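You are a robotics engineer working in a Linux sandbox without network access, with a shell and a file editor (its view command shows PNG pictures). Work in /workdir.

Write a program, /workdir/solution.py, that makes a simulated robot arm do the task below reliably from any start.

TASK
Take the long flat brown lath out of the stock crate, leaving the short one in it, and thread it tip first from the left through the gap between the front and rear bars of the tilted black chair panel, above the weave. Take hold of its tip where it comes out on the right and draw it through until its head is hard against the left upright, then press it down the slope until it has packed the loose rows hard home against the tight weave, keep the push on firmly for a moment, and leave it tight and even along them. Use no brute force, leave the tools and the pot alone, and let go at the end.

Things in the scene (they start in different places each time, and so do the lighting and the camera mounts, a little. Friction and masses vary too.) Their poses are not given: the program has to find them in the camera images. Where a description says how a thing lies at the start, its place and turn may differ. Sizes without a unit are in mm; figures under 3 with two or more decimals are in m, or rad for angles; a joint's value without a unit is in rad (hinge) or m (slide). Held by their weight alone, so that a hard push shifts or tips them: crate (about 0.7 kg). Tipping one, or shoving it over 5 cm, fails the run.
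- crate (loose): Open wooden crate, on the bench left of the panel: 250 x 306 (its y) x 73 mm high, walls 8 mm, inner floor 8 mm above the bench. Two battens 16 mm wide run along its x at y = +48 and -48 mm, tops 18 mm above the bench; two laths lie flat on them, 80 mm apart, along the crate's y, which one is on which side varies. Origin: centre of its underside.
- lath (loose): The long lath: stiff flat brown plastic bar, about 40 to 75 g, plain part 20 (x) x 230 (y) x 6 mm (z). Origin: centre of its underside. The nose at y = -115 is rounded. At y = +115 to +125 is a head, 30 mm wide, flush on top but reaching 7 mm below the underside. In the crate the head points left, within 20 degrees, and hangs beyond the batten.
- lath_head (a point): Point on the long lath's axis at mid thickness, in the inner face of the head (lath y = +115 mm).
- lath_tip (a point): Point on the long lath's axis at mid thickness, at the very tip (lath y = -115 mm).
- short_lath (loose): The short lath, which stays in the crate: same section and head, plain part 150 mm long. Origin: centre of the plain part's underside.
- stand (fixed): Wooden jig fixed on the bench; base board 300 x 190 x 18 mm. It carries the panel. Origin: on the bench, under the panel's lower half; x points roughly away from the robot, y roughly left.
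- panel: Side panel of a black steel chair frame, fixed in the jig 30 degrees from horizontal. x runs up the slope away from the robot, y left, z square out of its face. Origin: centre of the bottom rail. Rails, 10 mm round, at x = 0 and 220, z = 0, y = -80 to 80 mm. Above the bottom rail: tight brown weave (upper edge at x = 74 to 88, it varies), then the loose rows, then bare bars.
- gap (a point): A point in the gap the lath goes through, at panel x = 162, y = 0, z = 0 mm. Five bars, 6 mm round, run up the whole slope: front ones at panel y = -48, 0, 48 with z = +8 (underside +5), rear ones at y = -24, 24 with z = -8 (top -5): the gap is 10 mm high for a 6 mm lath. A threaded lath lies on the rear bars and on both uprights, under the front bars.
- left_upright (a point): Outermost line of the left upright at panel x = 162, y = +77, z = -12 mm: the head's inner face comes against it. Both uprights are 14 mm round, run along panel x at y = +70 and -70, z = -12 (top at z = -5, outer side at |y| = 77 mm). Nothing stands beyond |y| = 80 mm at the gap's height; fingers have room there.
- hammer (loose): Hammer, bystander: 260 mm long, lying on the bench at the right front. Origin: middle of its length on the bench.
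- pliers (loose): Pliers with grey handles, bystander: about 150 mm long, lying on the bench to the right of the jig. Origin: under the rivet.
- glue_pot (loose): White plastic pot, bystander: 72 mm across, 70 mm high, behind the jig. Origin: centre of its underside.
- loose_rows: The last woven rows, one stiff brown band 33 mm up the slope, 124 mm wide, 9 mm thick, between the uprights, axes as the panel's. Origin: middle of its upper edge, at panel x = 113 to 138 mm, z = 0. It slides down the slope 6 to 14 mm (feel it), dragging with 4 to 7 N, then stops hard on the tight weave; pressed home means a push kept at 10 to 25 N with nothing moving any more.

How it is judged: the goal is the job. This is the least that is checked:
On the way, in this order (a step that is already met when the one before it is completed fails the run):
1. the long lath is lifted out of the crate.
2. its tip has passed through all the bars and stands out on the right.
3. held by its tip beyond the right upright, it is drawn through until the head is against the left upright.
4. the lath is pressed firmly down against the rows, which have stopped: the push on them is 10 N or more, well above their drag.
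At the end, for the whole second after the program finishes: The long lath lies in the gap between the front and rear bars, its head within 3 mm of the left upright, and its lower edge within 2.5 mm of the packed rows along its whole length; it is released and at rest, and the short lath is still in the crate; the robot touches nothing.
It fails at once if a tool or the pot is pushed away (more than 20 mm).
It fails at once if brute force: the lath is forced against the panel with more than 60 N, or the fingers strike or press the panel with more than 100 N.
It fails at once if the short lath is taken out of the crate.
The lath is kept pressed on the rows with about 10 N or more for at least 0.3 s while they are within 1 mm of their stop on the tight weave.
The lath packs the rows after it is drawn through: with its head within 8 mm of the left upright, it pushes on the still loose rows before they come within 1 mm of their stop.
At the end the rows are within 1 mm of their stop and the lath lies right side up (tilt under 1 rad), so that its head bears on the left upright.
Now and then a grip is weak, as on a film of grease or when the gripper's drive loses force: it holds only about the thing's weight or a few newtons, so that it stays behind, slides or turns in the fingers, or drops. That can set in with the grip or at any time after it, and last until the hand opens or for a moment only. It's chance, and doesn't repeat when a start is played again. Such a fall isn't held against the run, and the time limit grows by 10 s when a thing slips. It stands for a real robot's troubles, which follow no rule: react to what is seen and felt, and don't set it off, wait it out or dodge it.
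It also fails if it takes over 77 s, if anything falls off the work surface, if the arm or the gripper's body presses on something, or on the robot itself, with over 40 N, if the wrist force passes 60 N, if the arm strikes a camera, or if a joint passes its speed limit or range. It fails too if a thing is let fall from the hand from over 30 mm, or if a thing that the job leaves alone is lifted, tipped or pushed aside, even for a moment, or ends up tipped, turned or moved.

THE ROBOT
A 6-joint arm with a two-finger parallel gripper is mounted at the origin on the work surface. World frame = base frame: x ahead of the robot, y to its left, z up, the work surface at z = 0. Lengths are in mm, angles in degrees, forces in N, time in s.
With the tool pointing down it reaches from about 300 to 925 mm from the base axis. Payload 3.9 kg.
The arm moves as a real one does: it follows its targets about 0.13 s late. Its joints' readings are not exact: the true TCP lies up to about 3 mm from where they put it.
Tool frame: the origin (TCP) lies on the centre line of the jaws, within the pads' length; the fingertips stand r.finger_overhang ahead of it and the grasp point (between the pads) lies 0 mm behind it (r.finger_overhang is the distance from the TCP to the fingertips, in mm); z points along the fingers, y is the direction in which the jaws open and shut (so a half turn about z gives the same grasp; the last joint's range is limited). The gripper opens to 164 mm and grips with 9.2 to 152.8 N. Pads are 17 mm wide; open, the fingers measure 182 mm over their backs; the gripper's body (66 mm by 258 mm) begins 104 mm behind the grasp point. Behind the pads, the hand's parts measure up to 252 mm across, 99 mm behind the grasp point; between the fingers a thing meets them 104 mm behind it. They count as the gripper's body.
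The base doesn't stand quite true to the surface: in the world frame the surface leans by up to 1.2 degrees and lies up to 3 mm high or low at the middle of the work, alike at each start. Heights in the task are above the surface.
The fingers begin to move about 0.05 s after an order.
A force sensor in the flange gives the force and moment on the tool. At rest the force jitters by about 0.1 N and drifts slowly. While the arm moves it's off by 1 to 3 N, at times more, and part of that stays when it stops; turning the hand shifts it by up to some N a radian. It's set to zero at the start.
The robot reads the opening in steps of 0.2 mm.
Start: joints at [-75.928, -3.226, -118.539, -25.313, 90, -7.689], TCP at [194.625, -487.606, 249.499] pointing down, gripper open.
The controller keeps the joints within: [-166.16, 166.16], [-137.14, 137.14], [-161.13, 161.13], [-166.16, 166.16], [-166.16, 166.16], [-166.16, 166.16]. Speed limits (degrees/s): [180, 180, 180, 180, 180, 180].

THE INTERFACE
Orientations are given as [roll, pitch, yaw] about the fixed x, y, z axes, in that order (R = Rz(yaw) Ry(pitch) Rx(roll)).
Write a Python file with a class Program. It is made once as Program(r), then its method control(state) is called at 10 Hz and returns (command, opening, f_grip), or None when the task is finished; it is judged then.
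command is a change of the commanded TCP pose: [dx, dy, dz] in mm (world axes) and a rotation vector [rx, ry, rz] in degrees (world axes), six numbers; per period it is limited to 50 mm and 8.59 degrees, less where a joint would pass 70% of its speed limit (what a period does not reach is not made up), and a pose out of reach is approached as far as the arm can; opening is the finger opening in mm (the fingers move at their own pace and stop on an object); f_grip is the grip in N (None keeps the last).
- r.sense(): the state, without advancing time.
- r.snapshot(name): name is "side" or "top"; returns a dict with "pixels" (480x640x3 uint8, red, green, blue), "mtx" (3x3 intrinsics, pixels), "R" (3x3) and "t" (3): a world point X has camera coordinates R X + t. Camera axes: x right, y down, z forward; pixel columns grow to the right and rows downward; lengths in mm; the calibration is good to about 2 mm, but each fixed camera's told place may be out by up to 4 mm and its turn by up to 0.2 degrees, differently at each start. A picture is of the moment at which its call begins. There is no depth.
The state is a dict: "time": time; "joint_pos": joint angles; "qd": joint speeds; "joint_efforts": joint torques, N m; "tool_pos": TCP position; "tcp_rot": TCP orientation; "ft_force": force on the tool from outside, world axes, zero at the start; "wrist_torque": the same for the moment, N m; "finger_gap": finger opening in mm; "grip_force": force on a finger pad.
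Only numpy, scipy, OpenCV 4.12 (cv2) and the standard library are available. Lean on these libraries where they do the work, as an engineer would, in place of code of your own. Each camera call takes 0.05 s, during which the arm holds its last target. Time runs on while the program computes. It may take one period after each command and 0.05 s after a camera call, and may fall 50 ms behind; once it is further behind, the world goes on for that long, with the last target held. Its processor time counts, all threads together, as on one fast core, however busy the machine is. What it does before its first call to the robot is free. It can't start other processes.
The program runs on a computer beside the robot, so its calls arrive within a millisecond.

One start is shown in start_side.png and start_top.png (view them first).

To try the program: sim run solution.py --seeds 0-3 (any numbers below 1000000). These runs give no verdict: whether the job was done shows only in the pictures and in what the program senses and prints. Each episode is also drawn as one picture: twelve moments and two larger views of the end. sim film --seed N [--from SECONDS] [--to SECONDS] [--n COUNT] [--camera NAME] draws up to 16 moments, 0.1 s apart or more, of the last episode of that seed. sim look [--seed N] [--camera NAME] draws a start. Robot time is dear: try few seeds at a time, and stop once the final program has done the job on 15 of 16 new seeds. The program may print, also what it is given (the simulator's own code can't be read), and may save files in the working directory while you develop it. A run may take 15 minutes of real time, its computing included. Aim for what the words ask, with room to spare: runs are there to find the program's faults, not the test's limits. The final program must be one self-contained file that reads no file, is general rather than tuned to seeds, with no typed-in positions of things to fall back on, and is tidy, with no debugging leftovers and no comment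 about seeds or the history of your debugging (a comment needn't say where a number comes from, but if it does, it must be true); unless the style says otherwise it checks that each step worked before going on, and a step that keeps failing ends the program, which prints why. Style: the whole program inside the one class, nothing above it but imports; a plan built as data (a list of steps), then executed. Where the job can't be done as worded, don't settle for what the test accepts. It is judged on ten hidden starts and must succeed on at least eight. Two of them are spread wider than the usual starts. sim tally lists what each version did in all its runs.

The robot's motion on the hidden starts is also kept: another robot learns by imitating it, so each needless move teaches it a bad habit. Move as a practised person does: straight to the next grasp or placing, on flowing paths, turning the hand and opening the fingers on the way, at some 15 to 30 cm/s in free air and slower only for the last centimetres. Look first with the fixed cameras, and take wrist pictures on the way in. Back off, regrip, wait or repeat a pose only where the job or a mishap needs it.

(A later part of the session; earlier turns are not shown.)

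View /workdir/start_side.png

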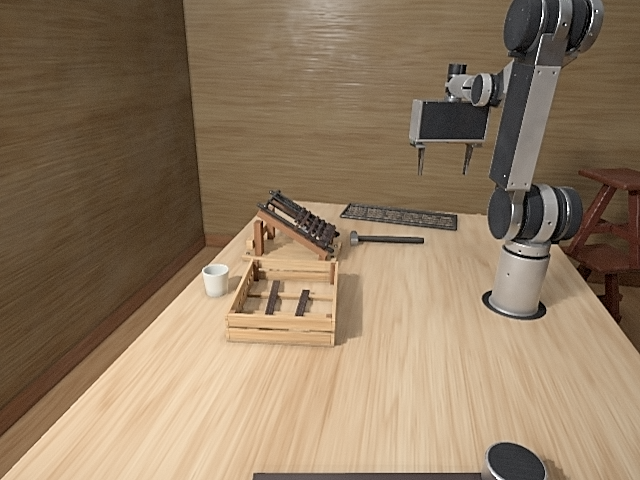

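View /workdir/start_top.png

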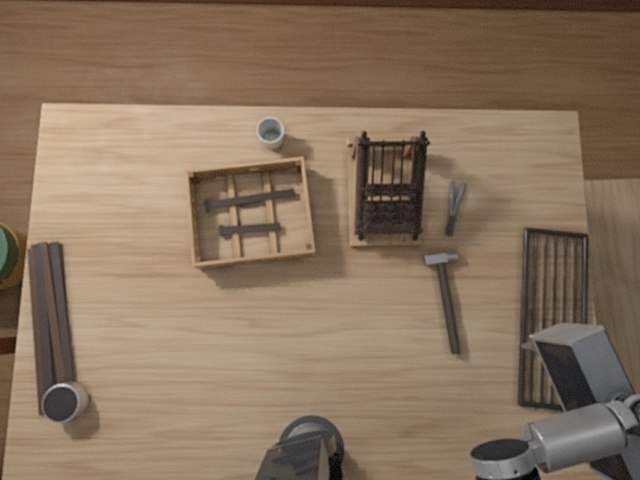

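```bash
cd /workdir; cat > v1.py <<'E'
import cv2
import numpy as np
from scipy.ndimage import map_coordinates
from scipy.optimize import least_squares, minimize
from scipy.spatial.transform import Rotation
from scipy.special import ndtr


class Program:
    DT = 0.1
    BENCH_Z0, BENCH_SLOPE = 13.2, np.array([-0.0157, -0.006])
    PANEL_HEIGHT = 75.0
    HAND = np.array([[0., -1, 0], [-1, 0, 0], [0, 0, -1]])
    GRIP_Y = 95.0

    def __init__(self, r):
        self.r = r
        self.state = r.sense()
        self.pos, self.rot = self.measured()
        self.opening, self.grip = self.state["finger_gap"], 40.0
        self.bench = Rotation.align_vectors([np.r_[-self.BENCH_SLOPE, 1]], [[0, 0, 1]])[0].as_matrix()
        self.steps = self.run()
        self.tag = ''

    def control(self, state):
        self.state = state
        target = next(self.steps, None)
        if target is None:
            return None
        pos, rot = target
        turn = Rotation.from_matrix(rot @ self.rot.T).as_rotvec(degrees=True)
        command = np.r_[pos - self.pos, turn]
        self.pos, self.rot = pos, rot
        return command, self.opening, self.grip

    def measured(self):
        tool = Rotation.from_euler("xyz", self.state["tcp_rot"], degrees=True).as_matrix()
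        return np.array(self.state["tool_pos"]), tool @ self.HAND.T

    @staticmethod
    def turn(axis, degrees):
        return Rotation.from_euler(axis, degrees, degrees=True).as_matrix()

    def on_bench(self, x, y, height):
        return np.stack(np.broadcast_arrays(x, y, self.BENCH_Z0 + self.BENCH_SLOPE[0] * x + self.BENCH_SLOPE[1] * y + height), -1)

    def look(self, name="top"):
        shots = [self.r.snapshot(name) for _ in range(2)]
        rgb = np.mean([s["pixels"] for s in shots], 0, dtype=np.float32)
        return dict(shots[0], red=rgb[..., 0], wood=rgb[..., 0] - rgb[..., 2])

    @staticmethod
    def project(view, points):
        c = (points @ view["R"].T + view["t"]) @ view["mtx"].T
        return c[..., :2] / c[..., 2:]

    def search(self, view, height, shape, half, yaws, ys):
        xs = np.arange(220., 950, 4)
        uv = self.project(view, self.on_bench(xs[:, None], ys[None], height)).astype(np.float32)
        plan = cv2.remap(view["wood"], uv, None, cv2.INTER_LINEAR, borderMode=cv2.BORDER_REPLICATE)
        best = (-1,)
        for yaw in yaws:
            R = self.turn("z", yaw)[:2, :2]
            n, m = (abs(R) @ half / 4).astype(int)
            g = 4. * np.moveaxis(np.mgrid[-n:n + 1, -m:m + 1], 0, -1) @ R
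            t = cv2.GaussianBlur(-shape(g[..., 0], g[..., 1]).astype(np.float32), (0, 0), 1.2)
            _, score, _, (j, i) = cv2.minMaxLoc(cv2.matchTemplate(plan, t, cv2.TM_CCOEFF_NORMED))
            best = max(best, (score, xs[i + n], ys[j + m], yaw))
        return best[0], np.array(best[1:])

    def panel_pose(self, p):
        R = self.bench @ self.turn("z", p[2]) @ self.turn("y", -30)
        return self.on_bench(p[0], p[1], self.PANEL_HEIGHT + 55) - 110 * R[:, 0], R

    def find_panel(self, view):
        def shape(x, y):
            x, y = x / np.cos(np.pi / 6) + 110, abs(y)
            solid = (y < 77) & (x > -8) & (x < 125) | (abs(y - 70) < 8) & (abs(x - 110) < 135) | (y < 80) & (abs(x - 220) < 6)
            return solid + 0.3 * ((y < 60) & (x > 125) & (x < 214))
        score, guess = self.search(view, self.PANEL_HEIGHT + 55, shape, (135, 105), range(-36, 37, 3), np.arange(-520., 400, 4))
        rods = [((x, y, z), (0, 7, 0)) for x in range(144, 210, 3) for y, z in ((-48, 8), (-24, -8), (0, 8), (24, -8), (48, 8))]
        rods += [((220, y, 0), (10, 0, 0)) for y in range(-56, 57, 2)]
        rods += [((x, y, -12), (0, 12, 0)) for x in np.r_[-22:-9, 232:245] for y in (-70, 70)]
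        axis, aside = np.array(rods, float).transpose(1, 0, 2)
        points = np.array([axis, axis + aside, axis - aside])
        image = cv2.GaussianBlur(view["red"], (0, 0), 0.6) + view["wood"]
        def ridge(p):
            origin, R = self.panel_pose(p)
            uv = self.project(view, origin + points @ R.T)
            return map_coordinates(image, (uv[..., 1], uv[..., 0]), order=1).mean(1) @ (1, -0.5, -0.5)
        p = min(guess + np.mgrid[-4:5:4, -6:7:3, -4:5:2].reshape(3, -1).T, key=ridge)
        fit = minimize(ridge, p, method="Nelder-Mead", options=dict(initial_simplex=p + np.r_[[[0, 0, 0]], np.diag([2, 2, 1])], xatol=0.03, fatol=0.01))
        print('panel', score, fit.x, fit.fun)
        return self.panel_pose(fit.x)

    def find_lath(self, view):
        def shape(x, y, blur=2.):
            return (ndtr((10 - abs(x)) / blur) * ndtr((115 - abs(y)) / blur)
                    + (ndtr((y - 115) / blur) - ndtr((y - 125) / blur)) * ndtr((15 - abs(x)) / blur))
        score, guess = self.search(view, 22, shape, (28, 152), range(-36, 37, 3), np.arange(self.origin[1] + 60, 760, 4))
        local = np.mgrid[-22:23:2, -132:141:2].reshape(2, -1).T
        xy = guess[:2] + local @ self.turn("z", guess[2])[:2, :2].T
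        uv = self.project(view, self.on_bench(*xy.T, 22))
        seen = map_coordinates(view["wood"], uv.T[::-1], order=1)
        along = local[:, 1] / 100
        def misfit(p):
            cover = shape(*((xy - p[:2]) @ self.turn("z", p[2])[:2, :2]).T, 7.)
            A = np.column_stack([cover] + [(1 - cover) * along ** k for k in range(3)])
            return A @ np.linalg.lstsq(A, seen, rcond=None)[0] - seen
        p = least_squares(misfit, guess, max_nfev=10).x
        print('lath', score, p)
        return self.on_bench(p[0], p[1], 21), self.bench @ self.turn("z", p[2])

    def path(self, *legs, blend=4):
        """legs: (position, rotation, speed)"""
        poses, times = [np.r_[self.pos, 0, 0, 0]], [0.]
        for pos, rot, speed in legs:
            poses.append(np.r_[pos, Rotation.from_matrix(rot @ self.rot.T).as_rotvec(degrees=True)])
            step = poses[-1] - poses[-2]
            times.append(times[-1] + max(np.linalg.norm(step[:3]) / speed, np.linalg.norm(step[3:]) / 50, 1e-3))
        clock = np.arange(0, times[-1] + self.DT, self.DT)
        steps = np.diff([np.interp(clock, times, c) for c in np.transpose(poses)])
        kernel = np.hanning(blend + 3)[1:-1]
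        track = poses[0] + np.cumsum([np.convolve(s, kernel / kernel.sum()) for s in steps], 1).T
        return [(p[:3], Rotation.from_rotvec(p[3:], degrees=True).as_matrix() @ self.rot) for p in track]

    def wait(self, n):
        for _ in range(n):
            yield self.pos, self.rot

    def at(self, x, y, z):
        return self.origin + self.axes @ (x, y, z)

    def where(self):
        return self.axes.T @ (self.pos - self.origin)

    def raw(self):
        return np.r_[self.state["ft_force"], self.state["wrist_torque"]]

    def tare(self, n=3):
        s = []
        for _ in range(n):
            yield self.pos, self.rot
            s.append(self.raw())
        self.zero = np.mean(s, 0)

    def load(self):
        return (self.raw() - self.zero).reshape(2, 3) @ self.axes

    def nudge(self, x, y, z, yaw=0.):
        return self.pos + self.axes @ (x, y, z), Rotation.from_rotvec(self.axes[:, 2] * yaw).as_matrix() @ self.rot

    def run(self):
        view = self.look()
        self.origin, self.axes = self.find_panel(view)
        self.zero = np.zeros(6)
        o, R = self.find_lath(view)
        grasp = o + R @ (0, self.GRIP_Y, 4)
        up = np.array([0, 0, 1.])
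        self.opening = 56
        self.tag = 'go'
        mid = self.at(0, 0, 0); mid[2] = 260; mid[0] = min(mid[0], grasp[0])
        yield from self.path((mid, self.rot, 280), (grasp + 110 * up, R, 280), (grasp + 25 * up, R, 200), (grasp, R, 70))
        yield from self.tare(1)
        print('err', self.measured()[0] - self.pos, self.state['joint_pos'])
        self.tag = 'close'
        self.opening, self.grip = 0, 100
        yield from self.wait(6)
        self.tag = 'carry'
        ty = self.GRIP_Y + 115
        yield from self.path((grasp + 100 * up, R, 180), (self.at(162, ty + 100, 25), self.axes, 220), (self.at(162, ty + 61, 12), self.axes, 100))
        yield from self.wait(2)
        yield from self.tare(2)
        self.tag = 'touch'
        while self.load()[1, 0] > -0.12 and self.where()[2] > -12:
            yield self.nudge(0, 0, -0.6)
        z = (self.axes.T @ (self.measured()[0] - self.origin))[2]
        print('touch', z)
        yield from self.wait(3)
        self.tag = 'rise'
        for _ in range(2): yield self.nudge(0, 0, (z + 2.3 - self.where()[2]))
        yield from self.wait(2)
        self.tag = 'thread'
        while self.where()[1] > 96 and self.load()[0, 1] < 8:
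            f, m = self.load()
            yield self.nudge(0, -min(4, self.where()[1] - 95.9), 0)
        yield from self.wait(3)
        self.tag = 'lay'
        for _ in range(4): yield self.nudge(0, 0, -.4)
        yield from self.wait(2)
        self.tag = 'open'
        self.opening = 60
        yield from self.wait(10)
        x, y, z = self.where()
        A = self.axes
        yield from self.path((self.at(x, y, z + 50), A, 150), (self.at(x, -99, z + 50), A, 250), (self.at(x, -99, z), A, 100))
        yield from self.tare(2)
        self.tag = 'close2'
        self.opening, self.grip = 0, 12
        yield from self.wait(8)
        self.tag = 'draw'
        while self.load()[0, 1] < 4 and self.where()[1] > -150:
            yield self.nudge(0, -1.2, 0)
        yield from self.wait(3)
        self.tag = 'tight'
        self.grip = 150
        yield self.nudge(0, 0.6, 1)
        yield from self.wait(4)
        self.tag = 'press'
        while self.load()[0, 0] < 16 and self.where()[0] > 105:
            yield self.nudge(-0.5 if self.load()[0, 0] < 8 else -.1, 0, 0)
        yield from self.wait(5)
        self.tag = 'yaw'
        for i in range(40):
            f, m = self.load()
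            if f[0] > 26 or m[2] < -2: break
            a = 0.001
            yield self.nudge(-a * 65, 0, 0, a)
        yield from self.wait(5)
        self.tag = 'open'
        self.opening = 50
        yield from self.wait(4)
        yield from self.path((self.pos + 70 * A[:, 2], A, 150))
E
cat > logtail.py <<'E'


_P = Program
class Program(_P):
    def control(self, state):
        out = super().control(state)
        if not hasattr(self, '_f'):
            import time
            self._f = open('d/log_%d.txt' % (time.time() * 1000), 'w'); print(self._f.name)
        if hasattr(self, 'axes'):
            p, R = self.measured()
            p = self.axes.T @ (p - self.origin); a = Rotation.from_matrix(self.axes.T @ R).as_rotvec(degrees=True)
            f, m = self.load()
            self._f.write('%5.1f %-8s p %7.2f %7.2f %6.2f a %5.2f %5.2f %5.2f f %5.1f %5.1f %5.1f m %5.2f %5.2f %5.2f gap %5.1f %5.1f\n' % (state['time'], self.tag, *p, *a, *f, *m, state['finger_gap'], state['grip_force'])); self._f.flush()
        return out
E
cat v1.py logtail.py > dev.py; sim run dev.py --seeds 0; tail -n +40 $(ls d/log_* | tail -1)
```

```text
seed 0: ran (46.4 s)
  peaks (forces smoothed over 0.04 s; joint_speed as a share of its limit): {'wrist_N': 2.01, 'joint_speed': 0.31}
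  printed:
    panel 0.7451962232589722 [ 540.58159196 -182.72036284  -11.34206957] -55.84245300292969
    lath 0.8530212640762329 [576.45869519 228.19778452   2.25728635]
    d/log_1799217623369.txt
    err [-0.10899255  0.287935    0.73462262] [  23.32243987   34.4835276  -111.91639148  -55.43549849   90.01077866
      111.03815489]
    touch -11.19668081586774
seed 0 drawn, picture: /workdir/pics/film_27_0.png
1 run
  4.0 go       p   29.23  502.66  -5.70 a  3.56 29.78 13.36 f   1.2   0.5  -1.3 m  0.06 -0.11 -0.04 gap  56.0   0.0
  4.1 go       p   20.73  503.07 -20.65 a  3.53 29.82 13.33 f   2.0  -0.9  -2.1 m  0.03 -0.12 -0.02 gap  56.0   0.0
  4.2 go       p   13.91  503.19 -32.76 a  3.52 29.84 13.32 f   2.3  -0.5  -1.6 m  0.04 -0.10 -0.02 gap  56.0   0.0
  4.3 go       p    8.88  503.31 -41.87 a  3.52 29.82 13.31 f   2.1  -0.4  -2.1 m  0.02 -0.11 -0.01 gap  56.0   0.0
  4.4 go       p    5.10  503.37 -48.64 a  3.53 29.82 13.32 f   1.4  -0.3  -1.4 m  0.01 -0.12 -0.02 gap  56.0   0.0
  4.5 go       p    2.36  503.45 -53.31 a  3.53 29.84 13.32 f   2.3  -0.5  -1.7 m  0.02 -0.12 -0.01 gap  56.0   0.0
  4.6 go       p    0.84  503.42 -55.96 a  3.53 29.85 13.31 f   2.1  -0.1  -1.6 m  0.02 -0.10 -0.02 gap  56.0   0.0
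  4.7 close    p    0.22  503.53 -56.99 a  3.54 29.85 13.32 f   0.0   0.0   0.0 m  0.00  0.00  0.00 gap  56.0   0.0
  4.8 close    p    0.17  503.53 -57.28 a  3.54 29.84 13.31 f   0.2  -0.0  -0.3 m  0.00 -0.01  0.01 gap  52.7   0.0
  4.9 close    p    0.08  503.53 -57.39 a  3.54 29.84 13.31 f   0.2   0.0  -0.3 m  0.01 -0.01 -0.00 gap  39.9   0.0
  5.0 close    p    0.10  503.45 -57.43 a  3.54 29.84 13.31 f   0.1  -0.1  -0.0 m -0.01 -0.01 -0.01 gap  25.2   0.0
  5.1 close    p    0.11  503.41 -57.50 a  3.54 29.85 13.30 f   0.2  -0.2   0.3 m  0.03  0.05 -0.02 gap  18.7 100.0
  5.2 close    p    0.16  503.37 -57.52 a  3.55 29.85 13.29 f  -0.0  -0.2   0.4 m  0.02  0.03 -0.02 gap  18.7 100.0
  5.3 carry    p    0.19  503.27 -57.56 a  3.54 29.85 13.28 f   0.5  -0.0  -0.0 m  0.01 -0.03  0.01 gap  19.7   9.9
  5.4 carry    p    0.26  503.24 -57.59 a  3.54 29.84 13.28 f  -0.0   0.0  -0.1 m  0.03 -0.01 -0.01 gap  20.0   3.8
  5.5 carry    p    0.19  502.85 -56.65 a  3.50 29.93 13.28 f  -0.7  -0.3  -1.7 m  0.02 -0.05 -0.01 gap  20.0   3.8
  5.6 carry    p    1.77  502.22 -52.10 a  3.44 30.04 13.30 f  -1.4  -0.4  -2.0 m -0.00 -0.00  0.03 gap  20.0   3.8
  5.7 carry    p    7.58  502.40 -42.55 a  3.46 29.99 13.29 f  -0.6  -0.4  -1.9 m -0.01 -0.03  0.01 gap  20.0   3.8
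  5.8 carry    p   15.42  502.54 -29.31 a  3.49 29.94 13.29 f  -0.4  -0.1  -1.6 m -0.00  0.00 -0.00 gap  20.0   3.8
  5.9 carry    p   24.04  502.52 -14.28 a  3.52 29.89 13.28 f   0.1  -1.2  -0.5 m -0.03  0.01  0.02 gap  19.7   3.8
  6.0 carry    p   32.93  501.78   0.69 a  3.57 29.75 13.20 f   0.8   1.3  -0.9 m  0.06  0.01 -0.02 gap  18.9   3.8
  6.1 carry    p   42.60  498.45  13.64 a  3.55 29.14 12.96 f   0.2   1.8   0.0 m  0.12  0.05 -0.05 gap   6.1   0.0
  6.2 carry    p   53.31  490.33  22.67 a  3.40 27.80 12.41 f   0.8   1.3   0.5 m  0.12  0.09 -0.05 gap   0.7   0.0
  6.3 carry    p   63.56  476.83  26.83 a  3.12 25.77 11.48 f  -0.0   0.2   0.6 m  0.08  0.18 -0.03 gap   0.4   0.0
  6.4 carry    p   74.36  460.02  27.98 a  2.81 23.20 10.32 f   0.3   0.3  -0.3 m  0.01  0.25  0.01 gap   0.4   0.0
  6.5 carry    p   85.39  441.57  27.81 a  2.46 20.37  9.05 f  -0.0  -0.4  -0.0 m -0.01  0.37  0.02 gap   0.4   0.0
  6.6 carry    p   96.52  422.69  27.34 a  2.10 17.46  7.74 f   1.1  -0.9  -0.1 m -0.05  0.48  0.02 gap   0.4   0.0
  6.7 carry    p  107.70  403.79  26.89 a  1.76 14.52  6.43 f   2.8   0.1  -0.1 m -0.03  0.57  0.01 gap   0.4   0.0
  6.8 carry    p  119.39  384.90  27.03 a  1.43 11.51  5.11 f   1.4  -0.4   0.3 m -0.04  0.70  0.02 gap   0.4   0.0
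  6.9 carry    p  130.69  365.95  26.76 a  1.09  8.56  3.79 f   2.5  -1.0   2.2 m -0.05  0.79  0.03 gap   0.4   0.0
  7.0 carry    p  141.42  347.33  26.26 a  0.75  5.73  2.53 f   2.2  -0.5   0.7 m -0.06  0.92  0.02 gap   0.4   0.0
  7.1 carry    p  150.78  329.73  25.50 a  0.44  3.25  1.42 f   2.8  -0.5   1.3 m -0.08  1.00  0.01 gap   0.4   0.0
  7.2 carry    p  157.43  314.29  24.07 a  0.21  1.47  0.62 f   2.5  -0.6   1.0 m -0.05  1.05  0.01 gap   0.4   0.0
  7.3 carry    p  161.28  301.07  21.97 a -0.01  0.44  0.18 f   2.8  -1.6   0.6 m -0.10  1.08  0.00 gap   0.4   0.0
  7.4 carry    p  162.67  290.58  19.29 a -0.06  0.04  0.00 f   3.1  -1.1   1.4 m -0.06  1.11 -0.00 gap   0.4   0.0
  7.5 carry    p  162.74  282.11  16.43 a -0.06 -0.03 -0.03 f   3.1  -0.9   1.0 m -0.06  1.12  0.00 gap   0.4   0.0
  7.6 carry    p  162.54  275.98  14.17 a -0.06 -0.03 -0.03 f   2.8  -1.1   0.3 m -0.08  1.13  0.00 gap   0.4   0.0
  7.7 carry    p  162.37  272.58  12.86 a -0.05 -0.01 -0.02 f   2.7  -0.9   0.5 m -0.06  1.13  0.00 gap   0.4   0.0
  7.8 carry    p  162.24  271.33  12.34 a -0.04 -0.01 -0.01 f   3.0  -0.2   0.5 m -0.04  1.14  0.01 gap   0.4   0.0
  7.9 carry    p  162.21  271.07  12.20 a -0.02 -0.01 -0.00 f   2.8  -0.3   0.7 m -0.02  1.11 -0.00 gap   0.4   0.0
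  8.0 carry    p  162.18  271.01  12.16 a -0.02 -0.00  0.00 f   3.0  -0.3   0.8 m -0.01  1.12  0.00 gap   0.4   0.0
  8.1 touch    p  162.15  271.01  12.16 a -0.02 -0.00  0.01 f   0.1   0.2   0.0 m  0.00  0.00  0.00 gap   0.4   0.0
  8.2 touch    p  162.09  270.97  12.02 a -0.02  0.00  0.00 f   0.0  -0.3   0.0 m  0.01 -0.02 -0.00 gap   0.4   0.0
  8.3 touch    p  161.87  270.90  11.52 a -0.03  0.02  0.01 f  -0.0  -0.5   0.1 m -0.01 -0.01  0.01 gap   0.4   0.0
  8.4 touch    p  161.56  270.83  10.85 a -0.04  0.05  0.01 f  -0.3  -0.9   0.4 m -0.01 -0.01 -0.01 gap   0.4   0.0
  8.5 touch    p  161.27  270.73  10.17 a -0.05  0.08  0.01 f  -0.1  -0.4   0.0 m -0.01  0.01 -0.01 gap   0.4   0.0
  8.6 touch    p  161.43  270.75   9.63 a -0.04  0.06  0.01 f  -0.2  -0.8   0.2 m -0.01 -0.01 -0.01 gap   0.4   0.0
  8.7 touch    p  161.71  270.85   9.09 a -0.03  0.04  0.00 f  -0.3  -0.8   0.2 m -0.02 -0.00 -0.01 gap   0.4   0.0
  8.8 touch    p  161.87  270.84   8.53 a -0.03  0.03  0.00 f  -0.2  -0.8   0.2 m -0.01  0.00 -0.01 gap   0.4   0.0
  8.9 touch    p  162.00  270.86   7.97 a -0.03  0.01 -0.00 f  -0.6  -0.8   0.2 m -0.02  0.00  0.01 gap   0.4   0.0
  9.0 touch    p  162.04  270.88   7.38 a -0.03  0.01 -0.00 f  -0.5  -1.1   0.5 m -0.03  0.00 -0.01 gap   0.4   0.0
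  9.1 touch    p  162.06  270.88   6.79 a -0.03  0.01 -0.00 f  -0.8  -0.9   0.4 m -0.02  0.01 -0.00 gap   0.4   0.0
  9.2 touch    p  162.13  270.88   6.22 a -0.03  0.00 -0.00 f  -0.4  -1.2   0.4 m -0.03 -0.01  0.00 gap   0.4   0.0
  9.3 touch    p  162.09  270.89   5.58 a -0.03  0.01 -0.00 f  -0.3  -1.1   0.6 m -0.03 -0.00 -0.01 gap   0.4   0.0
  9.4 touch    p  162.14  270.89   5.02 a -0.03  0.00 -0.00 f  -0.2  -0.9   0.3 m -0.02 -0.00 -0.01 gap   0.4   0.0
  9.5 touch    p  162.12  270.87   4.40 a -0.03  0.00 -0.00 f  -0.6  -1.0   0.1 m -0.02  0.00 -0.00 gap   0.4   0.0
  9.6 touch    p  162.19  270.90   3.84 a -0.03 -0.00 -0.00 f  -0.2  -1.2   0.4 m -0.03  0.02 -0.00 gap   0.4   0.0
  9.7 touch    p  162.10  270.88   3.18 a -0.03  0.01 -0.00 f  -0.3  -1.4   0.4 m -0.04 -0.01 -0.01 gap   0.4   0.0
  9.8 touch    p  162.11  270.89   2.61 a -0.03  0.00 -0.00 f  -0.4  -1.1   0.2 m -0.02 -0.00 -0.01 gap   0.4   0.0
  9.9 touch    p  162.07  270.90   1.98 a -0.03  0.01  0.00 f  -0.4  -1.1   0.5 m -0.04 -0.01 -0.00 gap   0.4   0.0
 10.0 touch    p  162.12  270.89   1.41 a -0.03  0.00 -0.00 f  -0.2  -1.4   0.5 m -0.04 -0.01 -0.01 gap   0.4   0.0
 10.1 touch    p  162.11  270.88   0.79 a -0.03  0.01 -0.00 f  -0.1  -1.1   0.8 m -0.02 -0.00 -0.00 gap   0.4   0.0
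 10.2 touch    p  162.07  270.90   0.18 a -0.03  0.01 -0.00 f  -0.3  -1.1   0.4 m -0.02  0.00 -0.01 gap   0.4   0.0
 10.3 touch    p  162.14  270.88  -0.40 a -0.03  0.00 -0.00 f   0.0  -1.2   0.5 m -0.04 -0.00 -0.00 gap   0.4   0.0
 10.4 touch    p  162.13  270.92  -0.99 a -0.03  0.00  0.00 f  -0.3  -0.8   0.5 m -0.03 -0.00 -0.00 gap   0.4   0.0
 10.5 touch    p  162.13  270.90  -1.58 a -0.03  0.00 -0.00 f  -0.2  -0.6   0.5 m -0.01  0.00 -0.00 gap   0.4   0.0
 10.6 touch    p  162.12  270.90  -2.21 a -0.03  0.01 -0.00 f   0.2  -0.7   0.6 m -0.02  0.01 -0.00 gap   0.4   0.0
 10.7 touch    p  162.08  270.86  -2.82 a -0.03  0.01 -0.00 f   0.1  -0.7   0.4 m -0.02 -0.01 -0.00 gap   0.4   0.0
 10.8 touch    p  162.13  270.88  -3.38 a -0.03  0.00 -0.00 f  -0.4  -0.9   0.5 m -0.02 -0.02  0.01 gap   0.4   0.0
 10.9 touch    p  162.13  270.89  -4.00 a -0.03  0.00 -0.00 f  -0.1  -0.6   0.7 m -0.02  0.00 -0.00 gap   0.4   0.0
 11.0 touch    p  162.11  270.90  -4.61 a -0.03  0.01  0.00 f  -0.3  -0.6  -0.2 m -0.02  0.01 -0.00 gap   0.4   0.0
 11.1 touch    p  162.14  270.88  -5.20 a -0.03  0.00 -0.00 f  -0.5  -1.3   0.2 m -0.03  0.01 -0.01 gap   0.4   0.0
 11.2 touch    p  162.14  270.89  -5.78 a -0.03  0.00 -0.00 f  -0.7  -0.9   0.1 m -0.03  0.01 -0.00 gap   0.4   0.0
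 11.3 touch    p  162.13  270.89  -6.41 a -0.03  0.00 -0.00 f  -0.8  -1.1   0.4 m -0.02  0.02 -0.00 gap   0.4   0.0
 11.4 touch    p  162.12  270.91  -6.99 a -0.03  0.00 -0.00 f  -0.8  -1.1   0.6 m -0.02  0.02 -0.01 gap   0.4   0.0
 11.5 touch    p  162.12  270.88  -7.61 a -0.03  0.01 -0.00 f  -1.0  -0.8  -0.0 m -0.02  0.03 -0.00 gap   0.4   0.0
 11.6 touch    p  162.17  270.90  -8.17 a -0.03 -0.00 -0.00 f  -0.7  -0.8   0.4 m -0.02  0.01  0.00 gap   0.4   0.0
 11.7 touch    p  162.12  270.89  -8.82 a -0.03  0.01 -0.00 f  -0.6  -0.9   0.1 m -0.01  0.00 -0.01 gap   0.4   0.0
 11.8 touch    p  162.13  270.86  -9.41 a -0.03  0.00 -0.00 f   0.0  -0.7   0.2 m -0.01 -0.01  0.00 gap   0.4   0.0
 11.9 touch    p  162.14  270.88  -9.99 a -0.03  0.00 -0.00 f  -0.0  -0.9  -0.2 m -0.02 -0.01 -0.00 gap   0.4   0.0
 12.0 touch    p  162.11  270.88 -10.60 a -0.03  0.00 -0.00 f  -0.1  -0.9  -0.0 m -0.03  0.00  0.01 gap   0.4   0.0
 12.1 touch    p  162.14  270.89 -11.20 a -0.03  0.00 -0.00 f  -0.4  -1.1  -0.1 m -0.01 -0.00 -0.01 gap   0.4   0.0
 12.2 touch    p  162.08  270.89 -11.72 a -0.03  0.01 -0.00 f  -0.1  -0.8   0.0 m -0.02  0.00 -0.01 gap   0.4   0.0
 12.3 touch    p  162.11  270.90 -11.90 a -0.03  0.01 -0.00 f  -0.7  -0.6   0.1 m -0.00 -0.00 -0.02 gap   0.4   0.0
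 12.4 rise     p  162.17  270.90 -11.90 a -0.03 -0.00 -0.00 f  -0.5  -0.7   0.5 m -0.01  0.01 -0.01 gap   0.4   0.0
 12.5 rise     p  162.29  270.90 -11.68 a -0.02 -0.02 -0.01 f  -0.2  -0.4  -0.5 m  0.01  0.01 -0.01 gap   0.4   0.0
 12.6 rise     p  163.10  270.84  -9.90 a -0.01 -0.08 -0.01 f   0.3  -0.4   0.2 m  0.00 -0.01  0.01 gap   0.4   0.0
 12.7 rise     p  162.91  270.71  -9.15 a -0.01 -0.06 -0.01 f  -0.3  -0.6  -0.2 m -0.02  0.01  0.01 gap   0.4   0.0
 12.8 thread   p  162.63  270.57  -9.01 a -0.02 -0.03 -0.01 f  -0.2  -0.3  -0.1 m -0.00  0.01  0.01 gap   0.4   0.0
 12.9 thread   p  162.20  270.31  -8.98 a -0.03  0.01 -0.02 f  -0.1   0.2   0.1 m  0.07 -0.01  0.00 gap   0.4   0.0
 13.0 thread   p  161.72  267.83  -9.08 a -0.03  0.06  0.02 f  -0.0  -0.5  -0.2 m  0.02 -0.01 -0.00 gap   0.4   0.0
 13.1 thread   p  161.87  264.05  -8.94 a -0.03  0.04  0.02 f  -0.5   0.0  -0.5 m  0.01  0.00  0.01 gap   0.4   0.0
 13.2 thread   p  162.00  259.94  -8.89 a -0.03  0.02  0.01 f  -0.2  -0.5   0.3 m -0.01  0.00 -0.00 gap   0.4   0.0
 13.3 thread   p  162.03  255.86  -8.88 a -0.03  0.02  0.00 f  -0.5  -1.0  -0.6 m -0.02  0.02 -0.01 gap   0.4   0.0
 13.4 thread   p  162.12  251.76  -8.83 a -0.03  0.01 -0.00 f  -0.8  -0.4   0.2 m -0.01  0.02 -0.00 gap   0.4   0.0
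 13.5 thread   p  162.07  247.75  -8.87 a -0.03  0.01 -0.00 f  -0.6  -0.2   0.1 m -0.01  0.01  0.00 gap   0.4   0.0
 13.6 thread   p  162.12  243.70  -8.84 a -0.03  0.01 -0.00 f  -0.4  -0.7  -0.2 m -0.01 -0.01 -0.01 gap   0.4   0.0
 13.7 thread   p  162.09  239.74  -8.85 a -0.03  0.01  0.00 f  -0.3  -0.6  -0.3 m -0.01 -0.00 -0.00 gap   0.4   0.0
 13.8 thread   p  162.12  235.68  -8.83 a -0.03  0.01 -0.01 f  -0.2  -0.8   0.4 m  0.00 -0.01  0.01 gap   0.4   0.0
 13.9 thread   p  162.16  231.69  -8.82 a -0.03  0.00 -0.01 f  -0.8  -0.4   0.5 m  0.01  0.01  0.00 gap   0.4   0.0
 14.0 thread   p  162.15  227.72  -8.83 a -0.03  0.00 -0.00 f  -0.1   0.1   0.2 m -0.01  0.00  0.00 gap   0.4   0.0
 14.1 thread   p  162.14  223.74  -8.84 a -0.03  0.01 -0.01 f  -0.4  -0.3   0.7 m -0.01  0.01 -0.01 gap   0.4   0.0
 14.2 thread   p  162.17  219.74  -8.79 a -0.03 -0.00 -0.00 f  -0.4  -0.4  -0.1 m -0.01  0.00 -0.01 gap   0.4   0.0
 14.3 thread   p  162.14  215.76  -8.83 a -0.03  0.00  0.00 f  -0.4  -0.3   0.1 m -0.00  0.01 -0.00 gap   0.4   0.0
 14.4 thread   p  162.16  211.70  -8.83 a -0.03  0.00 -0.00 f   0.1  -1.1  -0.4 m -0.02 -0.01 -0.01 gap   0.4   0.0
 14.5 thread   p  162.12  207.67  -8.85 a -0.03  0.01 -0.01 f  -0.3  -0.1   0.3 m -0.00  0.00  0.00 gap   0.4   0.0
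 14.6 thread   p  162.10  203.74  -8.82 a -0.03  0.01 -0.00 f  -0.3  -0.3  -0.1 m -0.02  0.01 -0.01 gap   0.4   0.0
 14.7 thread   p  162.11  199.71  -8.84 a -0.03  0.01 -0.00 f  -0.4  -0.5  -0.2 m -0.01  0.01 -0.01 gap   0.4   0.0
 14.8 thread   p  162.13  195.73  -8.82 a -0.03  0.00 -0.00 f  -0.3  -0.7   0.0 m -0.01 -0.00 -0.00 gap   0.4   0.0
 14.9 thread   p  162.14  191.77  -8.81 a -0.02  0.00 -0.00 f  -0.6  -0.8  -0.1 m -0.01  0.00  0.00 gap   0.4   0.0
 15.0 thread   p  162.16  187.72  -8.80 a -0.03  0.00 -0.00 f  -0.8  -0.6  -0.1 m  0.01  0.01 -0.01 gap   0.4   0.0
 15.1 thread   p  162.12  183.74  -8.81 a -0.02  0.00 -0.01 f  -0.3  -0.0   0.4 m  0.00  0.00 -0.00 gap   0.4   0.0
 15.2 thread   p  162.17  179.70  -8.80 a -0.03 -0.00 -0.00 f  -0.2  -0.9   0.2 m -0.02 -0.01  0.00 gap   0.4   0.0
 15.3 thread   p  162.12  175.74  -8.83 a -0.03  0.01 -0.00 f  -0.3  -0.8  -0.3 m -0.02 -0.01  0.00 gap   0.4   0.0
 15.4 thread   p  162.14  171.74  -8.82 a -0.03  0.00 -0.00 f  -0.5  -0.6  -0.1 m -0.01  0.00 -0.00 gap   0.4   0.0
 15.5 thread   p  162.15  167.72  -8.82 a -0.03  0.00 -0.00 f  -0.2  -0.9   0.0 m -0.02  0.01  0.00 gap   0.4   0.0
 15.6 thread   p  162.11  163.73  -8.82 a -0.03  0.00  0.00 f   0.1  -1.0  -0.1 m -0.02 -0.00  0.00 gap   0.4   0.0
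 15.7 thread   p  162.14  159.74  -8.84 a -0.03  0.00 -0.00 f  -0.1  -0.1   0.2 m  0.01 -0.01  0.01 gap   0.4   0.0
 15.8 thread   p  162.14  155.77  -8.81 a -0.02  0.00  0.00 f  -0.7  -0.2  -0.2 m -0.01  0.01  0.01 gap   0.4   0.0
 15.9 thread   p  162.10  151.69  -8.85 a -0.03  0.01 -0.01 f  -0.5  -0.2  -0.2 m  0.00  0.02  0.01 gap   0.4   0.0
 16.0 thread   p  162.08  147.73  -8.85 a -0.03  0.01 -0.00 f  -0.2  -0.4   0.3 m -0.02  0.00 -0.00 gap   0.4   0.0
 16.1 thread   p  162.14  143.73  -8.82 a -0.03  0.00  0.00 f   0.0  -0.2  -0.1 m  0.00  0.01  0.00 gap   0.4   0.0
 16.2 thread   p  162.09  139.73  -8.86 a -0.03  0.01 -0.00 f  -0.3  -0.9  -0.4 m -0.01 -0.01 -0.00 gap   0.4   0.0
 16.3 thread   p  162.15  135.72  -8.82 a -0.03  0.00 -0.00 f  -0.3  -0.9  -0.4 m -0.02  0.01 -0.00 gap   0.4   0.0
 16.4 thread   p  162.14  131.73  -8.82 a -0.03  0.00 -0.00 f  -0.9  -1.0   0.1 m -0.01  0.01  0.00 gap   0.4   0.0
< truncated lines 137-295 >
...1 -150.08  -9.46 a -0.03  0.01 -0.00 f   0.9  -0.5  -0.7 m  0.01 -0.01 -0.00 gap   0.4   0.0
 32.4 press    p  137.23 -150.11  -9.40 a -0.03  0.00 -0.00 f   0.3   0.0  -0.6 m  0.02 -0.01  0.00 gap   0.4   0.0
 32.5 press    p  136.73 -150.13  -9.42 a -0.03  0.00 -0.00 f   0.2  -0.0  -0.5 m  0.01  0.02  0.01 gap   0.4   0.0
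 32.6 press    p  136.22 -150.11  -9.44 a -0.03  0.00 -0.00 f   0.4  -0.8  -0.5 m -0.01  0.00 -0.01 gap   0.4   0.0
 32.7 press    p  135.71 -150.11  -9.43 a -0.03  0.00 -0.00 f   0.7  -0.6  -0.6 m -0.00 -0.01  0.00 gap   0.4   0.0
 32.8 press    p  135.21 -150.11  -9.43 a -0.03  0.01 -0.01 f   0.4  -0.7  -0.5 m -0.01  0.00  0.00 gap   0.4   0.0
 32.9 press    p  134.74 -150.15  -9.40 a -0.03  0.00 -0.00 f   0.1  -0.5  -0.0 m -0.00 -0.00 -0.00 gap   0.4   0.0
 33.0 press    p  134.22 -150.13  -9.42 a -0.03  0.00 -0.00 f   0.5  -0.6   0.2 m -0.01 -0.00  0.00 gap   0.4   0.0
 33.1 press    p  133.69 -150.11  -9.45 a -0.03  0.01 -0.00 f   0.5  -0.3   0.2 m  0.00 -0.01 -0.01 gap   0.4   0.0
 33.2 press    p  133.23 -150.11  -9.43 a -0.03  0.00 -0.01 f   0.5  -0.6  -0.3 m  0.00 -0.01  0.01 gap   0.4   0.0
 33.3 press    p  132.72 -150.14  -9.39 a -0.03  0.00 -0.01 f   0.6  -0.3  -0.7 m  0.00 -0.01 -0.01 gap   0.4   0.0
 33.4 press    p  132.28 -150.10  -9.40 a -0.03 -0.00  0.00 f   0.6  -0.1  -0.6 m  0.02 -0.01 -0.01 gap   0.4   0.0
 33.5 press    p  131.72 -150.13  -9.41 a -0.03  0.00 -0.01 f   0.7  -0.1  -0.5 m  0.02  0.00  0.00 gap   0.4   0.0
 33.6 press    p  131.24 -150.11  -9.41 a -0.03  0.00 -0.01 f   0.7  -0.6  -1.0 m  0.01  0.01 -0.01 gap   0.4   0.0
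 33.7 press    p  130.73 -150.08  -9.43 a -0.03  0.00 -0.00 f   0.7  -0.3  -0.7 m  0.01 -0.01 -0.01 gap   0.4   0.0
 33.8 press    p  130.24 -150.09  -9.42 a -0.03  0.00  0.00 f   0.7  -0.3  -0.8 m  0.00  0.00 -0.00 gap   0.4   0.0
 33.9 press    p  129.74 -150.11  -9.41 a -0.03  0.00 -0.00 f   0.8  -0.7  -0.5 m  0.01 -0.02 -0.01 gap   0.4   0.0
 34.0 press    p  129.25 -150.11  -9.42 a -0.03  0.00 -0.00 f   0.8  -0.8  -0.5 m -0.00 -0.01 -0.00 gap   0.4   0.0
 34.1 press    p  128.74 -150.13  -9.42 a -0.03  0.00 -0.00 f   0.4  -0.6  -0.7 m -0.01 -0.01  0.00 gap   0.4   0.0
 34.2 press    p  128.27 -150.15  -9.39 a -0.03 -0.00 -0.01 f   0.5  -0.4  -0.8 m  0.01  0.01 -0.00 gap   0.4   0.0
 34.3 press    p  127.74 -150.12  -9.42 a -0.03  0.00 -0.00 f   0.5  -0.5  -0.7 m  0.02 -0.01  0.00 gap   0.4   0.0
 34.4 press    p  127.22 -150.13  -9.41 a -0.03  0.00 -0.00 f   0.7  -0.6  -1.2 m -0.01 -0.00 -0.00 gap   0.4   0.0
 34.5 press    p  126.73 -150.09  -9.43 a -0.03  0.01 -0.00 f   0.8  -0.6  -0.4 m -0.00 -0.02  0.00 gap   0.4   0.0
 34.6 press    p  126.23 -150.16  -9.42 a -0.03  0.00 -0.00 f   0.7  -0.6  -0.4 m  0.01 -0.02  0.01 gap   0.4   0.0
 34.7 press    p  125.76 -150.14  -9.42 a -0.03  0.00 -0.00 f   0.7  -0.3  -0.2 m  0.00 -0.01 -0.00 gap   0.4   0.0
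 34.8 press    p  125.16 -150.11  -9.46 a -0.03  0.01 -0.00 f   0.5  -0.3  -0.5 m -0.00 -0.03 -0.00 gap   0.4   0.0
 34.9 press    p  124.75 -150.10  -9.42 a -0.03  0.00 -0.00 f   0.4  -0.8  -0.4 m -0.00 -0.02 -0.00 gap   0.4   0.0
 35.0 press    p  124.22 -150.12  -9.43 a -0.03  0.01 -0.00 f   0.4  -0.4  -0.9 m  0.02 -0.01  0.00 gap   0.4   0.0
 35.1 press    p  123.76 -150.13  -9.42 a -0.03  0.00 -0.00 f   0.9  -0.3  -0.8 m  0.01 -0.01 -0.00 gap   0.4   0.0
 35.2 press    p  123.26 -150.11  -9.40 a -0.03  0.00  0.00 f   0.2  -0.3  -0.8 m  0.01  0.01 -0.00 gap   0.4   0.0
 35.3 press    p  122.75 -150.09  -9.41 a -0.03  0.00 -0.00 f   0.1  -0.6  -0.5 m  0.01  0.00 -0.01 gap   0.4   0.0
 35.4 press    p  122.22 -150.10  -9.43 a -0.03  0.00 -0.00 f   0.3  -0.8  -1.0 m -0.01 -0.01 -0.01 gap   0.4   0.0
 35.5 press    p  121.73 -150.12  -9.41 a -0.03  0.00  0.00 f   0.6  -0.8  -0.6 m -0.00 -0.01 -0.00 gap   0.4   0.0
 35.6 press    p  121.23 -150.13  -9.44 a -0.03  0.00 -0.00 f   0.3  -0.9  -0.5 m -0.02  0.01 -0.00 gap   0.4   0.0
 35.7 press    p  120.74 -150.13  -9.42 a -0.03  0.00 -0.00 f   0.2  -0.8  -0.5 m -0.00 -0.01 -0.00 gap   0.4   0.0
 35.8 press    p  120.27 -150.14  -9.40 a -0.03 -0.00 -0.00 f   0.2  -0.8  -0.6 m -0.01  0.00 -0.00 gap   0.4   0.0
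 35.9 press    p  119.72 -150.13  -9.43 a -0.03  0.00 -0.01 f   0.3  -0.9  -0.1 m -0.01  0.00 -0.01 gap   0.4   0.0
 36.0 press    p  119.23 -150.14  -9.42 a -0.03  0.00 -0.00 f   0.6  -0.8   0.1 m -0.01 -0.01  0.00 gap   0.4   0.0
 36.1 press    p  118.73 -150.08  -9.43 a -0.03  0.00 -0.00 f   0.7  -0.7  -0.1 m  0.00 -0.01 -0.01 gap   0.4   0.0
 36.2 press    p  118.22 -150.10  -9.42 a -0.03  0.00 -0.00 f   0.9  -0.7  -0.3 m  0.01 -0.02 -0.00 gap   0.4   0.0
 36.3 press    p  117.72 -150.13  -9.41 a -0.03  0.00 -0.01 f   0.5  -0.2  -0.7 m -0.00 -0.01 -0.01 gap   0.4   0.0
 36.4 press    p  117.22 -150.12  -9.41 a -0.03  0.00 -0.00 f   0.5  -0.3  -0.8 m  0.00  0.01 -0.00 gap   0.4   0.0
 36.5 press    p  116.73 -150.10  -9.42 a -0.03  0.00 -0.00 f   0.4  -0.2  -0.6 m  0.00  0.01 -0.01 gap   0.4   0.0
 36.6 press    p  116.24 -150.15  -9.39 a -0.03  0.00 -0.00 f   0.5  -0.2  -0.6 m  0.01 -0.01 -0.00 gap   0.4   0.0
 36.7 press    p  115.74 -150.11  -9.42 a -0.03  0.00 -0.00 f   0.3  -0.4  -0.2 m  0.01 -0.00 -0.01 gap   0.4   0.0
 36.8 press    p  115.25 -150.09  -9.42 a -0.03  0.00  0.00 f   0.4  -0.4  -0.4 m  0.00  0.01 -0.00 gap   0.4   0.0
 36.9 press    p  114.75 -150.10  -9.42 a -0.03  0.00 -0.00 f   0.7  -0.4  -0.5 m  0.00 -0.01  0.00 gap   0.4   0.0
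 37.0 press    p  114.23 -150.12  -9.43 a -0.03  0.00  0.00 f   0.8  -0.2  -0.5 m  0.01 -0.00 -0.01 gap   0.4   0.0
 37.1 press    p  113.70 -150.08  -9.44 a -0.03  0.01 -0.00 f   0.9  -0.6  -0.7 m  0.00 -0.00 -0.00 gap   0.4   0.0
 37.2 press    p  113.24 -150.10  -9.43 a -0.03  0.00 -0.00 f   0.8  -1.0  -0.7 m -0.01 -0.02 -0.02 gap   0.4   0.0
 37.3 press    p  112.74 -150.11  -9.42 a -0.03  0.00 -0.00 f   0.7  -0.9  -0.7 m -0.01 -0.00 -0.01 gap   0.4   0.0
 37.4 press    p  112.24 -150.12  -9.42 a -0.03  0.00  0.00 f   0.9  -0.7  -0.6 m -0.00 -0.02 -0.01 gap   0.4   0.0
 37.5 press    p  111.77 -150.11  -9.40 a -0.03 -0.00 -0.00 f   1.1  -1.1  -0.8 m -0.01 -0.02 -0.02 gap   0.4   0.0
 37.6 press    p  111.23 -150.14  -9.43 a -0.03  0.00 -0.01 f   0.4  -0.8  -0.9 m -0.01 -0.03  0.01 gap   0.4   0.0
 37.7 press    p  110.71 -150.09  -9.45 a -0.02  0.01 -0.00 f   0.4  -1.0  -0.6 m -0.01 -0.01  0.00 gap   0.4   0.0
 37.8 press    p  110.24 -150.13  -9.41 a -0.03  0.00 -0.01 f   0.4  -0.7  -0.5 m -0.01 -0.01 -0.01 gap   0.4   0.0
 37.9 press    p  109.70 -150.06  -9.46 a -0.02  0.01  0.00 f   0.5  -0.9  -0.0 m -0.01 -0.01 -0.01 gap   0.4   0.0
 38.0 press    p  109.21 -150.09  -9.44 a -0.03  0.00 -0.00 f   0.6  -0.5  -0.7 m -0.00  0.00 -0.00 gap   0.4   0.0
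 38.1 press    p  108.72 -150.11  -9.41 a -0.03  0.00 -0.01 f   0.7  -0.6  -0.2 m -0.01 -0.00 -0.01 gap   0.4   0.0
 38.2 press    p  108.22 -150.09  -9.44 a -0.03  0.01 -0.00 f   0.9  -1.0  -0.5 m -0.01 -0.03 -0.00 gap   0.4   0.0
 38.3 press    p  107.77 -150.12  -9.41 a -0.03 -0.00 -0.01 f   0.8  -0.5  -1.3 m -0.01 -0.01 -0.00 gap   0.4   0.0
 38.4 press    p  107.22 -150.15  -9.42 a -0.03  0.00 -0.01 f   0.9  -0.9  -0.6 m -0.01 -0.03 -0.02 gap   0.4   0.0
 38.5 press    p  106.73 -150.11  -9.42 a -0.03  0.00 -0.00 f   0.9  -0.6  -0.8 m  0.01 -0.01 -0.00 gap   0.4   0.0
 38.6 press    p  106.21 -150.14  -9.43 a -0.03  0.01 -0.01 f   0.3  -0.4  -0.8 m  0.00 -0.00 -0.00 gap   0.4   0.0
 38.7 press    p  105.72 -150.10  -9.43 a -0.03  0.01 -0.00 f   0.6  -0.4  -1.0 m  0.01 -0.01 -0.01 gap   0.4   0.0
 38.8 press    p  105.22 -150.10  -9.45 a -0.03  0.01 -0.00 f   0.7  -0.4  -0.9 m  0.00  0.00 -0.00 gap   0.4   0.0
 38.9 press    p  104.77 -150.11  -9.44 a -0.03  0.01 -0.00 f   0.7  -0.5  -0.8 m  0.00  0.00 -0.01 gap   0.4   0.0
 39.0 press    p  104.63 -150.12  -9.44 a -0.03  0.01 -0.00 f   0.4  -0.5  -0.8 m  0.02 -0.01 -0.01 gap   0.4   0.0
 39.1 press    p  104.62 -150.09  -9.42 a -0.03  0.01 -0.00 f   0.6  -0.2  -0.6 m  0.01 -0.01  0.01 gap   0.4   0.0
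 39.2 press    p  104.61 -150.14  -9.43 a -0.03  0.01 -0.00 f   0.4  -0.2  -0.9 m  0.01 -0.01 -0.01 gap   0.4   0.0
 39.3 yaw      p  104.60 -150.12  -9.42 a -0.03  0.01 -0.01 f   0.4   0.0  -0.8 m  0.01 -0.01  0.00 gap   0.4   0.0
 39.4 yaw      p  104.63 -150.11  -9.41 a -0.03  0.00  0.01 f   0.7  -0.4  -0.8 m  0.02 -0.02 -0.01 gap   0.4   0.0
 39.5 yaw      p  104.59 -150.06  -9.41 a -0.03  0.00  0.05 f   0.4  -0.2  -0.6 m  0.01 -0.01 -0.01 gap   0.4   0.0
 39.6 yaw      p  104.51 -150.14  -9.40 a -0.03  0.00  0.10 f   0.5   0.1  -0.8 m  0.00 -0.00  0.00 gap   0.4   0.0
 39.7 yaw      p  104.43 -150.12  -9.44 a -0.03  0.00  0.15 f   0.7  -0.3  -0.6 m  0.02 -0.00 -0.00 gap   0.4   0.0
 39.8 yaw      p  104.39 -150.13  -9.43 a -0.03  0.00  0.21 f   0.3  -0.0  -0.7 m  0.02 -0.02 -0.00 gap   0.4   0.0
 39.9 yaw      p  104.30 -150.13  -9.41 a -0.03  0.00  0.27 f   0.7   0.0  -0.8 m  0.01 -0.01 -0.00 gap   0.4   0.0
 40.0 yaw      p  104.24 -150.11  -9.44 a -0.03  0.01  0.33 f   0.6   0.0  -0.7 m  0.02 -0.02 -0.01 gap   0.4   0.0
 40.1 yaw      p  104.20 -150.07  -9.43 a -0.02  0.00  0.39 f   0.2  -0.2  -0.7 m  0.03 -0.01 -0.01 gap   0.4   0.0
 40.2 yaw      p  104.13 -150.11  -9.40 a -0.03  0.00  0.45 f   0.5   0.1  -0.7 m  0.02 -0.00 -0.00 gap   0.4   0.0
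 40.3 yaw      p  104.07 -150.13  -9.40 a -0.03  0.00  0.50 f   0.3  -0.1  -0.6 m  0.01 -0.01  0.00 gap   0.4   0.0
 40.4 yaw      p  104.02 -150.12  -9.40 a -0.03 -0.00  0.56 f   0.6  -0.1  -0.8 m  0.01 -0.00 -0.01 gap   0.4   0.0
 40.5 yaw      p  103.93 -150.15  -9.43 a -0.03  0.00  0.61 f   0.3  -0.1  -0.6 m  0.01 -0.00 -0.00 gap   0.4   0.0
 40.6 yaw      p  103.85 -150.10  -9.43 a -0.03  0.01  0.67 f   0.4   0.4  -0.6 m  0.01 -0.00  0.01 gap   0.4   0.0
 40.7 yaw      p  103.81 -150.14  -9.40 a -0.03  0.00  0.73 f   0.5  -0.1  -0.6 m  0.02 -0.02  0.00 gap   0.4   0.0
 40.8 yaw      p  103.72 -150.10  -9.43 a -0.03  0.00  0.79 f   0.3   0.0  -0.6 m  0.03  0.00 -0.01 gap   0.4   0.0
 40.9 yaw      p  103.66 -150.11  -9.43 a -0.03  0.00  0.85 f   0.5   0.0  -0.4 m  0.02  0.01 -0.00 gap   0.4   0.0
 41.0 yaw      p  103.60 -150.10  -9.43 a -0.03  0.00  0.90 f  -0.1   0.1  -0.4 m  0.02  0.01 -0.01 gap   0.4   0.0
 41.1 yaw      p  103.53 -150.12  -9.41 a -0.03  0.00  0.96 f   0.1  -0.1  -0.3 m  0.03 -0.00  0.01 gap   0.4   0.0
 41.2 yaw      p  103.48 -150.13  -9.40 a -0.03  0.00  1.02 f   0.2   0.2  -0.6 m  0.02  0.02 -0.00 gap   0.4   0.0
 41.3 yaw      p  103.39 -150.10  -9.43 a -0.03  0.00  1.07 f   0.3   0.1  -0.7 m  0.01 -0.01 -0.00 gap   0.4   0.0
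 41.4 yaw      p  103.34 -150.14  -9.43 a -0.03  0.01  1.13 f   0.5  -0.3  -0.6 m  0.01 -0.01 -0.00 gap   0.4   0.0
 41.5 yaw      p  103.28 -150.11  -9.43 a -0.03  0.00  1.19 f   0.0   0.1  -0.7 m  0.03 -0.00  0.00 gap   0.4   0.0
 41.6 yaw      p  103.21 -150.12  -9.41 a -0.03  0.00  1.25 f   0.3   0.3  -0.8 m  0.02  0.00  0.00 gap   0.4   0.0
 41.7 yaw      p  103.13 -150.08  -9.43 a -0.03  0.01  1.30 f   0.3   0.3  -0.7 m  0.04  0.01  0.01 gap   0.4   0.0
 41.8 yaw      p  103.07 -150.08  -9.43 a -0.03  0.00  1.36 f   0.4  -0.1  -0.6 m  0.03  0.01 -0.00 gap   0.4   0.0
 41.9 yaw      p  103.03 -150.12  -9.42 a -0.03  0.00  1.42 f   0.3  -0.3  -0.7 m  0.03  0.01 -0.00 gap   0.4   0.0
 42.0 yaw      p  103.00 -150.12  -9.40 a -0.03 -0.00  1.48 f   0.4   0.0  -0.5 m  0.01 -0.00  0.00 gap   0.4   0.0
 42.1 yaw      p  102.88 -150.11  -9.45 a -0.03  0.00  1.53 f   0.3  -0.2  -1.0 m  0.02 -0.00 -0.00 gap   0.4   0.0
 42.2 yaw      p  102.82 -150.10  -9.43 a -0.03  0.00  1.59 f  -0.1   0.1  -1.0 m  0.02  0.01 -0.00 gap   0.4   0.0
 42.3 yaw      p  102.77 -150.10  -9.42 a -0.03 -0.00  1.65 f   0.2  -0.4  -1.1 m  0.00  0.01 -0.00 gap   0.4   0.0
 42.4 yaw      p  102.68 -150.11  -9.42 a -0.03  0.00  1.70 f   0.2  -0.2  -0.8 m  0.02  0.01 -0.00 gap   0.4   0.0
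 42.5 yaw      p  102.64 -150.11  -9.41 a -0.03  0.00  1.77 f   0.1  -0.5  -1.0 m  0.01  0.00 -0.00 gap   0.4   0.0
 42.6 yaw      p  102.53 -150.11  -9.44 a -0.03  0.01  1.82 f   0.2  -0.7  -0.8 m  0.00  0.01  0.01 gap   0.4   0.0
 42.7 yaw      p  102.52 -150.10  -9.41 a -0.03  0.00  1.88 f   0.5  -0.3  -0.9 m  0.01  0.01 -0.01 gap   0.4   0.0
 42.8 yaw      p  102.42 -150.11  -9.43 a -0.03  0.00  1.93 f   0.4  -0.2  -0.9 m  0.02  0.01 -0.01 gap   0.4   0.0
 42.9 yaw      p  102.36 -150.11  -9.43 a -0.03  0.00  1.99 f   0.3   0.0  -0.8 m  0.01 -0.00 -0.00 gap   0.4   0.0
 43.0 yaw      p  102.33 -150.12  -9.42 a -0.03  0.00  2.05 f   0.4  -0.4  -0.6 m  0.02  0.02 -0.00 gap   0.4   0.0
 43.1 yaw      p  102.26 -150.12  -9.41 a -0.03  0.00  2.10 f   0.5  -0.6  -0.8 m  0.01 -0.01  0.01 gap   0.4   0.0
 43.2 yaw      p  102.16 -150.10  -9.43 a -0.03  0.00  2.16 f   0.1  -0.1  -0.8 m  0.01  0.01  0.01 gap   0.4   0.0
 43.3 yaw      p  102.13 -150.11  -9.42 a -0.03  0.00  2.22 f   0.6  -0.4  -0.5 m  0.02 -0.01  0.00 gap   0.4   0.0
 43.4 yaw      p  102.06 -150.11  -9.43 a -0.03  0.00  2.27 f   0.5  -0.4  -0.7 m  0.01  0.03 -0.01 gap   0.4   0.0
 43.5 yaw      p  102.05 -150.09  -9.42 a -0.03  0.00  2.29 f   0.4  -0.0  -0.8 m  0.02  0.01 -0.01 gap   0.4   0.0
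 43.6 yaw      p  102.03 -150.10  -9.43 a -0.03  0.00  2.29 f  -0.0  -0.2  -0.5 m  0.02  0.00  0.00 gap   0.4   0.0
 43.7 yaw      p  102.04 -150.11  -9.42 a -0.03  0.00  2.29 f   0.0   0.1  -0.6 m  0.02  0.01  0.00 gap   0.4   0.0
 43.8 open     p  101.98 -150.10  -9.43 a -0.03  0.01  2.29 f  -0.1   0.1  -0.5 m  0.02  0.00  0.00 gap   0.4   0.0
 43.9 open     p  102.04 -150.12  -9.41 a -0.03  0.00  2.29 f  -0.0   0.1  -0.6 m  0.02  0.00  0.01 gap   3.7   0.0
 44.0 open     p  101.99 -150.08  -9.44 a -0.03  0.01  2.29 f   0.2   0.0  -0.7 m  0.02 -0.00 -0.00 gap  16.5   0.0
 44.1 open     p  102.02 -150.09  -9.43 a -0.02  0.00  2.29 f   0.3  -0.1  -0.7 m  0.02  0.01  0.00 gap  31.2   0.0
 44.2 open     p  102.05 -150.12  -9.40 a -0.03  0.00  2.29 f   0.1   0.0  -0.6 m  0.01  0.01  0.00 gap  45.6   0.0
 44.3 open     p  101.94 -150.10  -9.41 a -0.02  0.01  2.28 f  -0.1  -0.2  -1.3 m  0.03  0.02 -0.01 gap  49.5   0.0
 44.4 open     p  101.68 -150.07  -8.20 a -0.01  0.03  2.22 f  -0.3  -0.3  -1.6 m  0.00  0.02  0.01 gap  49.9   0.0
 44.5 open     p  101.60 -150.05  -3.63 a  0.00  0.05  2.06 f   0.0  -0.1  -2.2 m  0.00  0.03 -0.01 gap  49.9   0.0
 44.6 open     p  101.81 -150.11   5.42 a -0.01  0.04  1.78 f   0.4  -0.7  -1.9 m  0.01  0.01 -0.00 gap  49.9   0.0
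 44.7 open     p  102.08 -150.26  17.94 a -0.02  0.02  1.39 f  -0.2  -0.3  -1.8 m  0.01  0.03 -0.00 gap  49.9   0.0
 44.8 open     p  102.26 -150.34  31.76 a -0.04 -0.01  0.94 f  -0.2  -0.5  -0.9 m  0.01  0.02 -0.00 gap  49.9   0.0
 44.9 open     p  102.42 -150.35  44.26 a -0.06 -0.03  0.55 f   0.4   0.3   0.1 m  0.02  0.00 -0.00 gap  49.9   0.0
 45.0 open     p  102.46 -150.31  53.35 a -0.07 -0.05  0.27 f   0.3  -0.4   0.1 m  0.00  0.01 -0.02 gap  49.9   0.0
 45.1 open     p  102.34 -150.24  58.24 a -0.06 -0.04  0.10 f  -0.2  -0.7  -0.5 m -0.01  0.03 -0.02 gap  49.9   0.0
```

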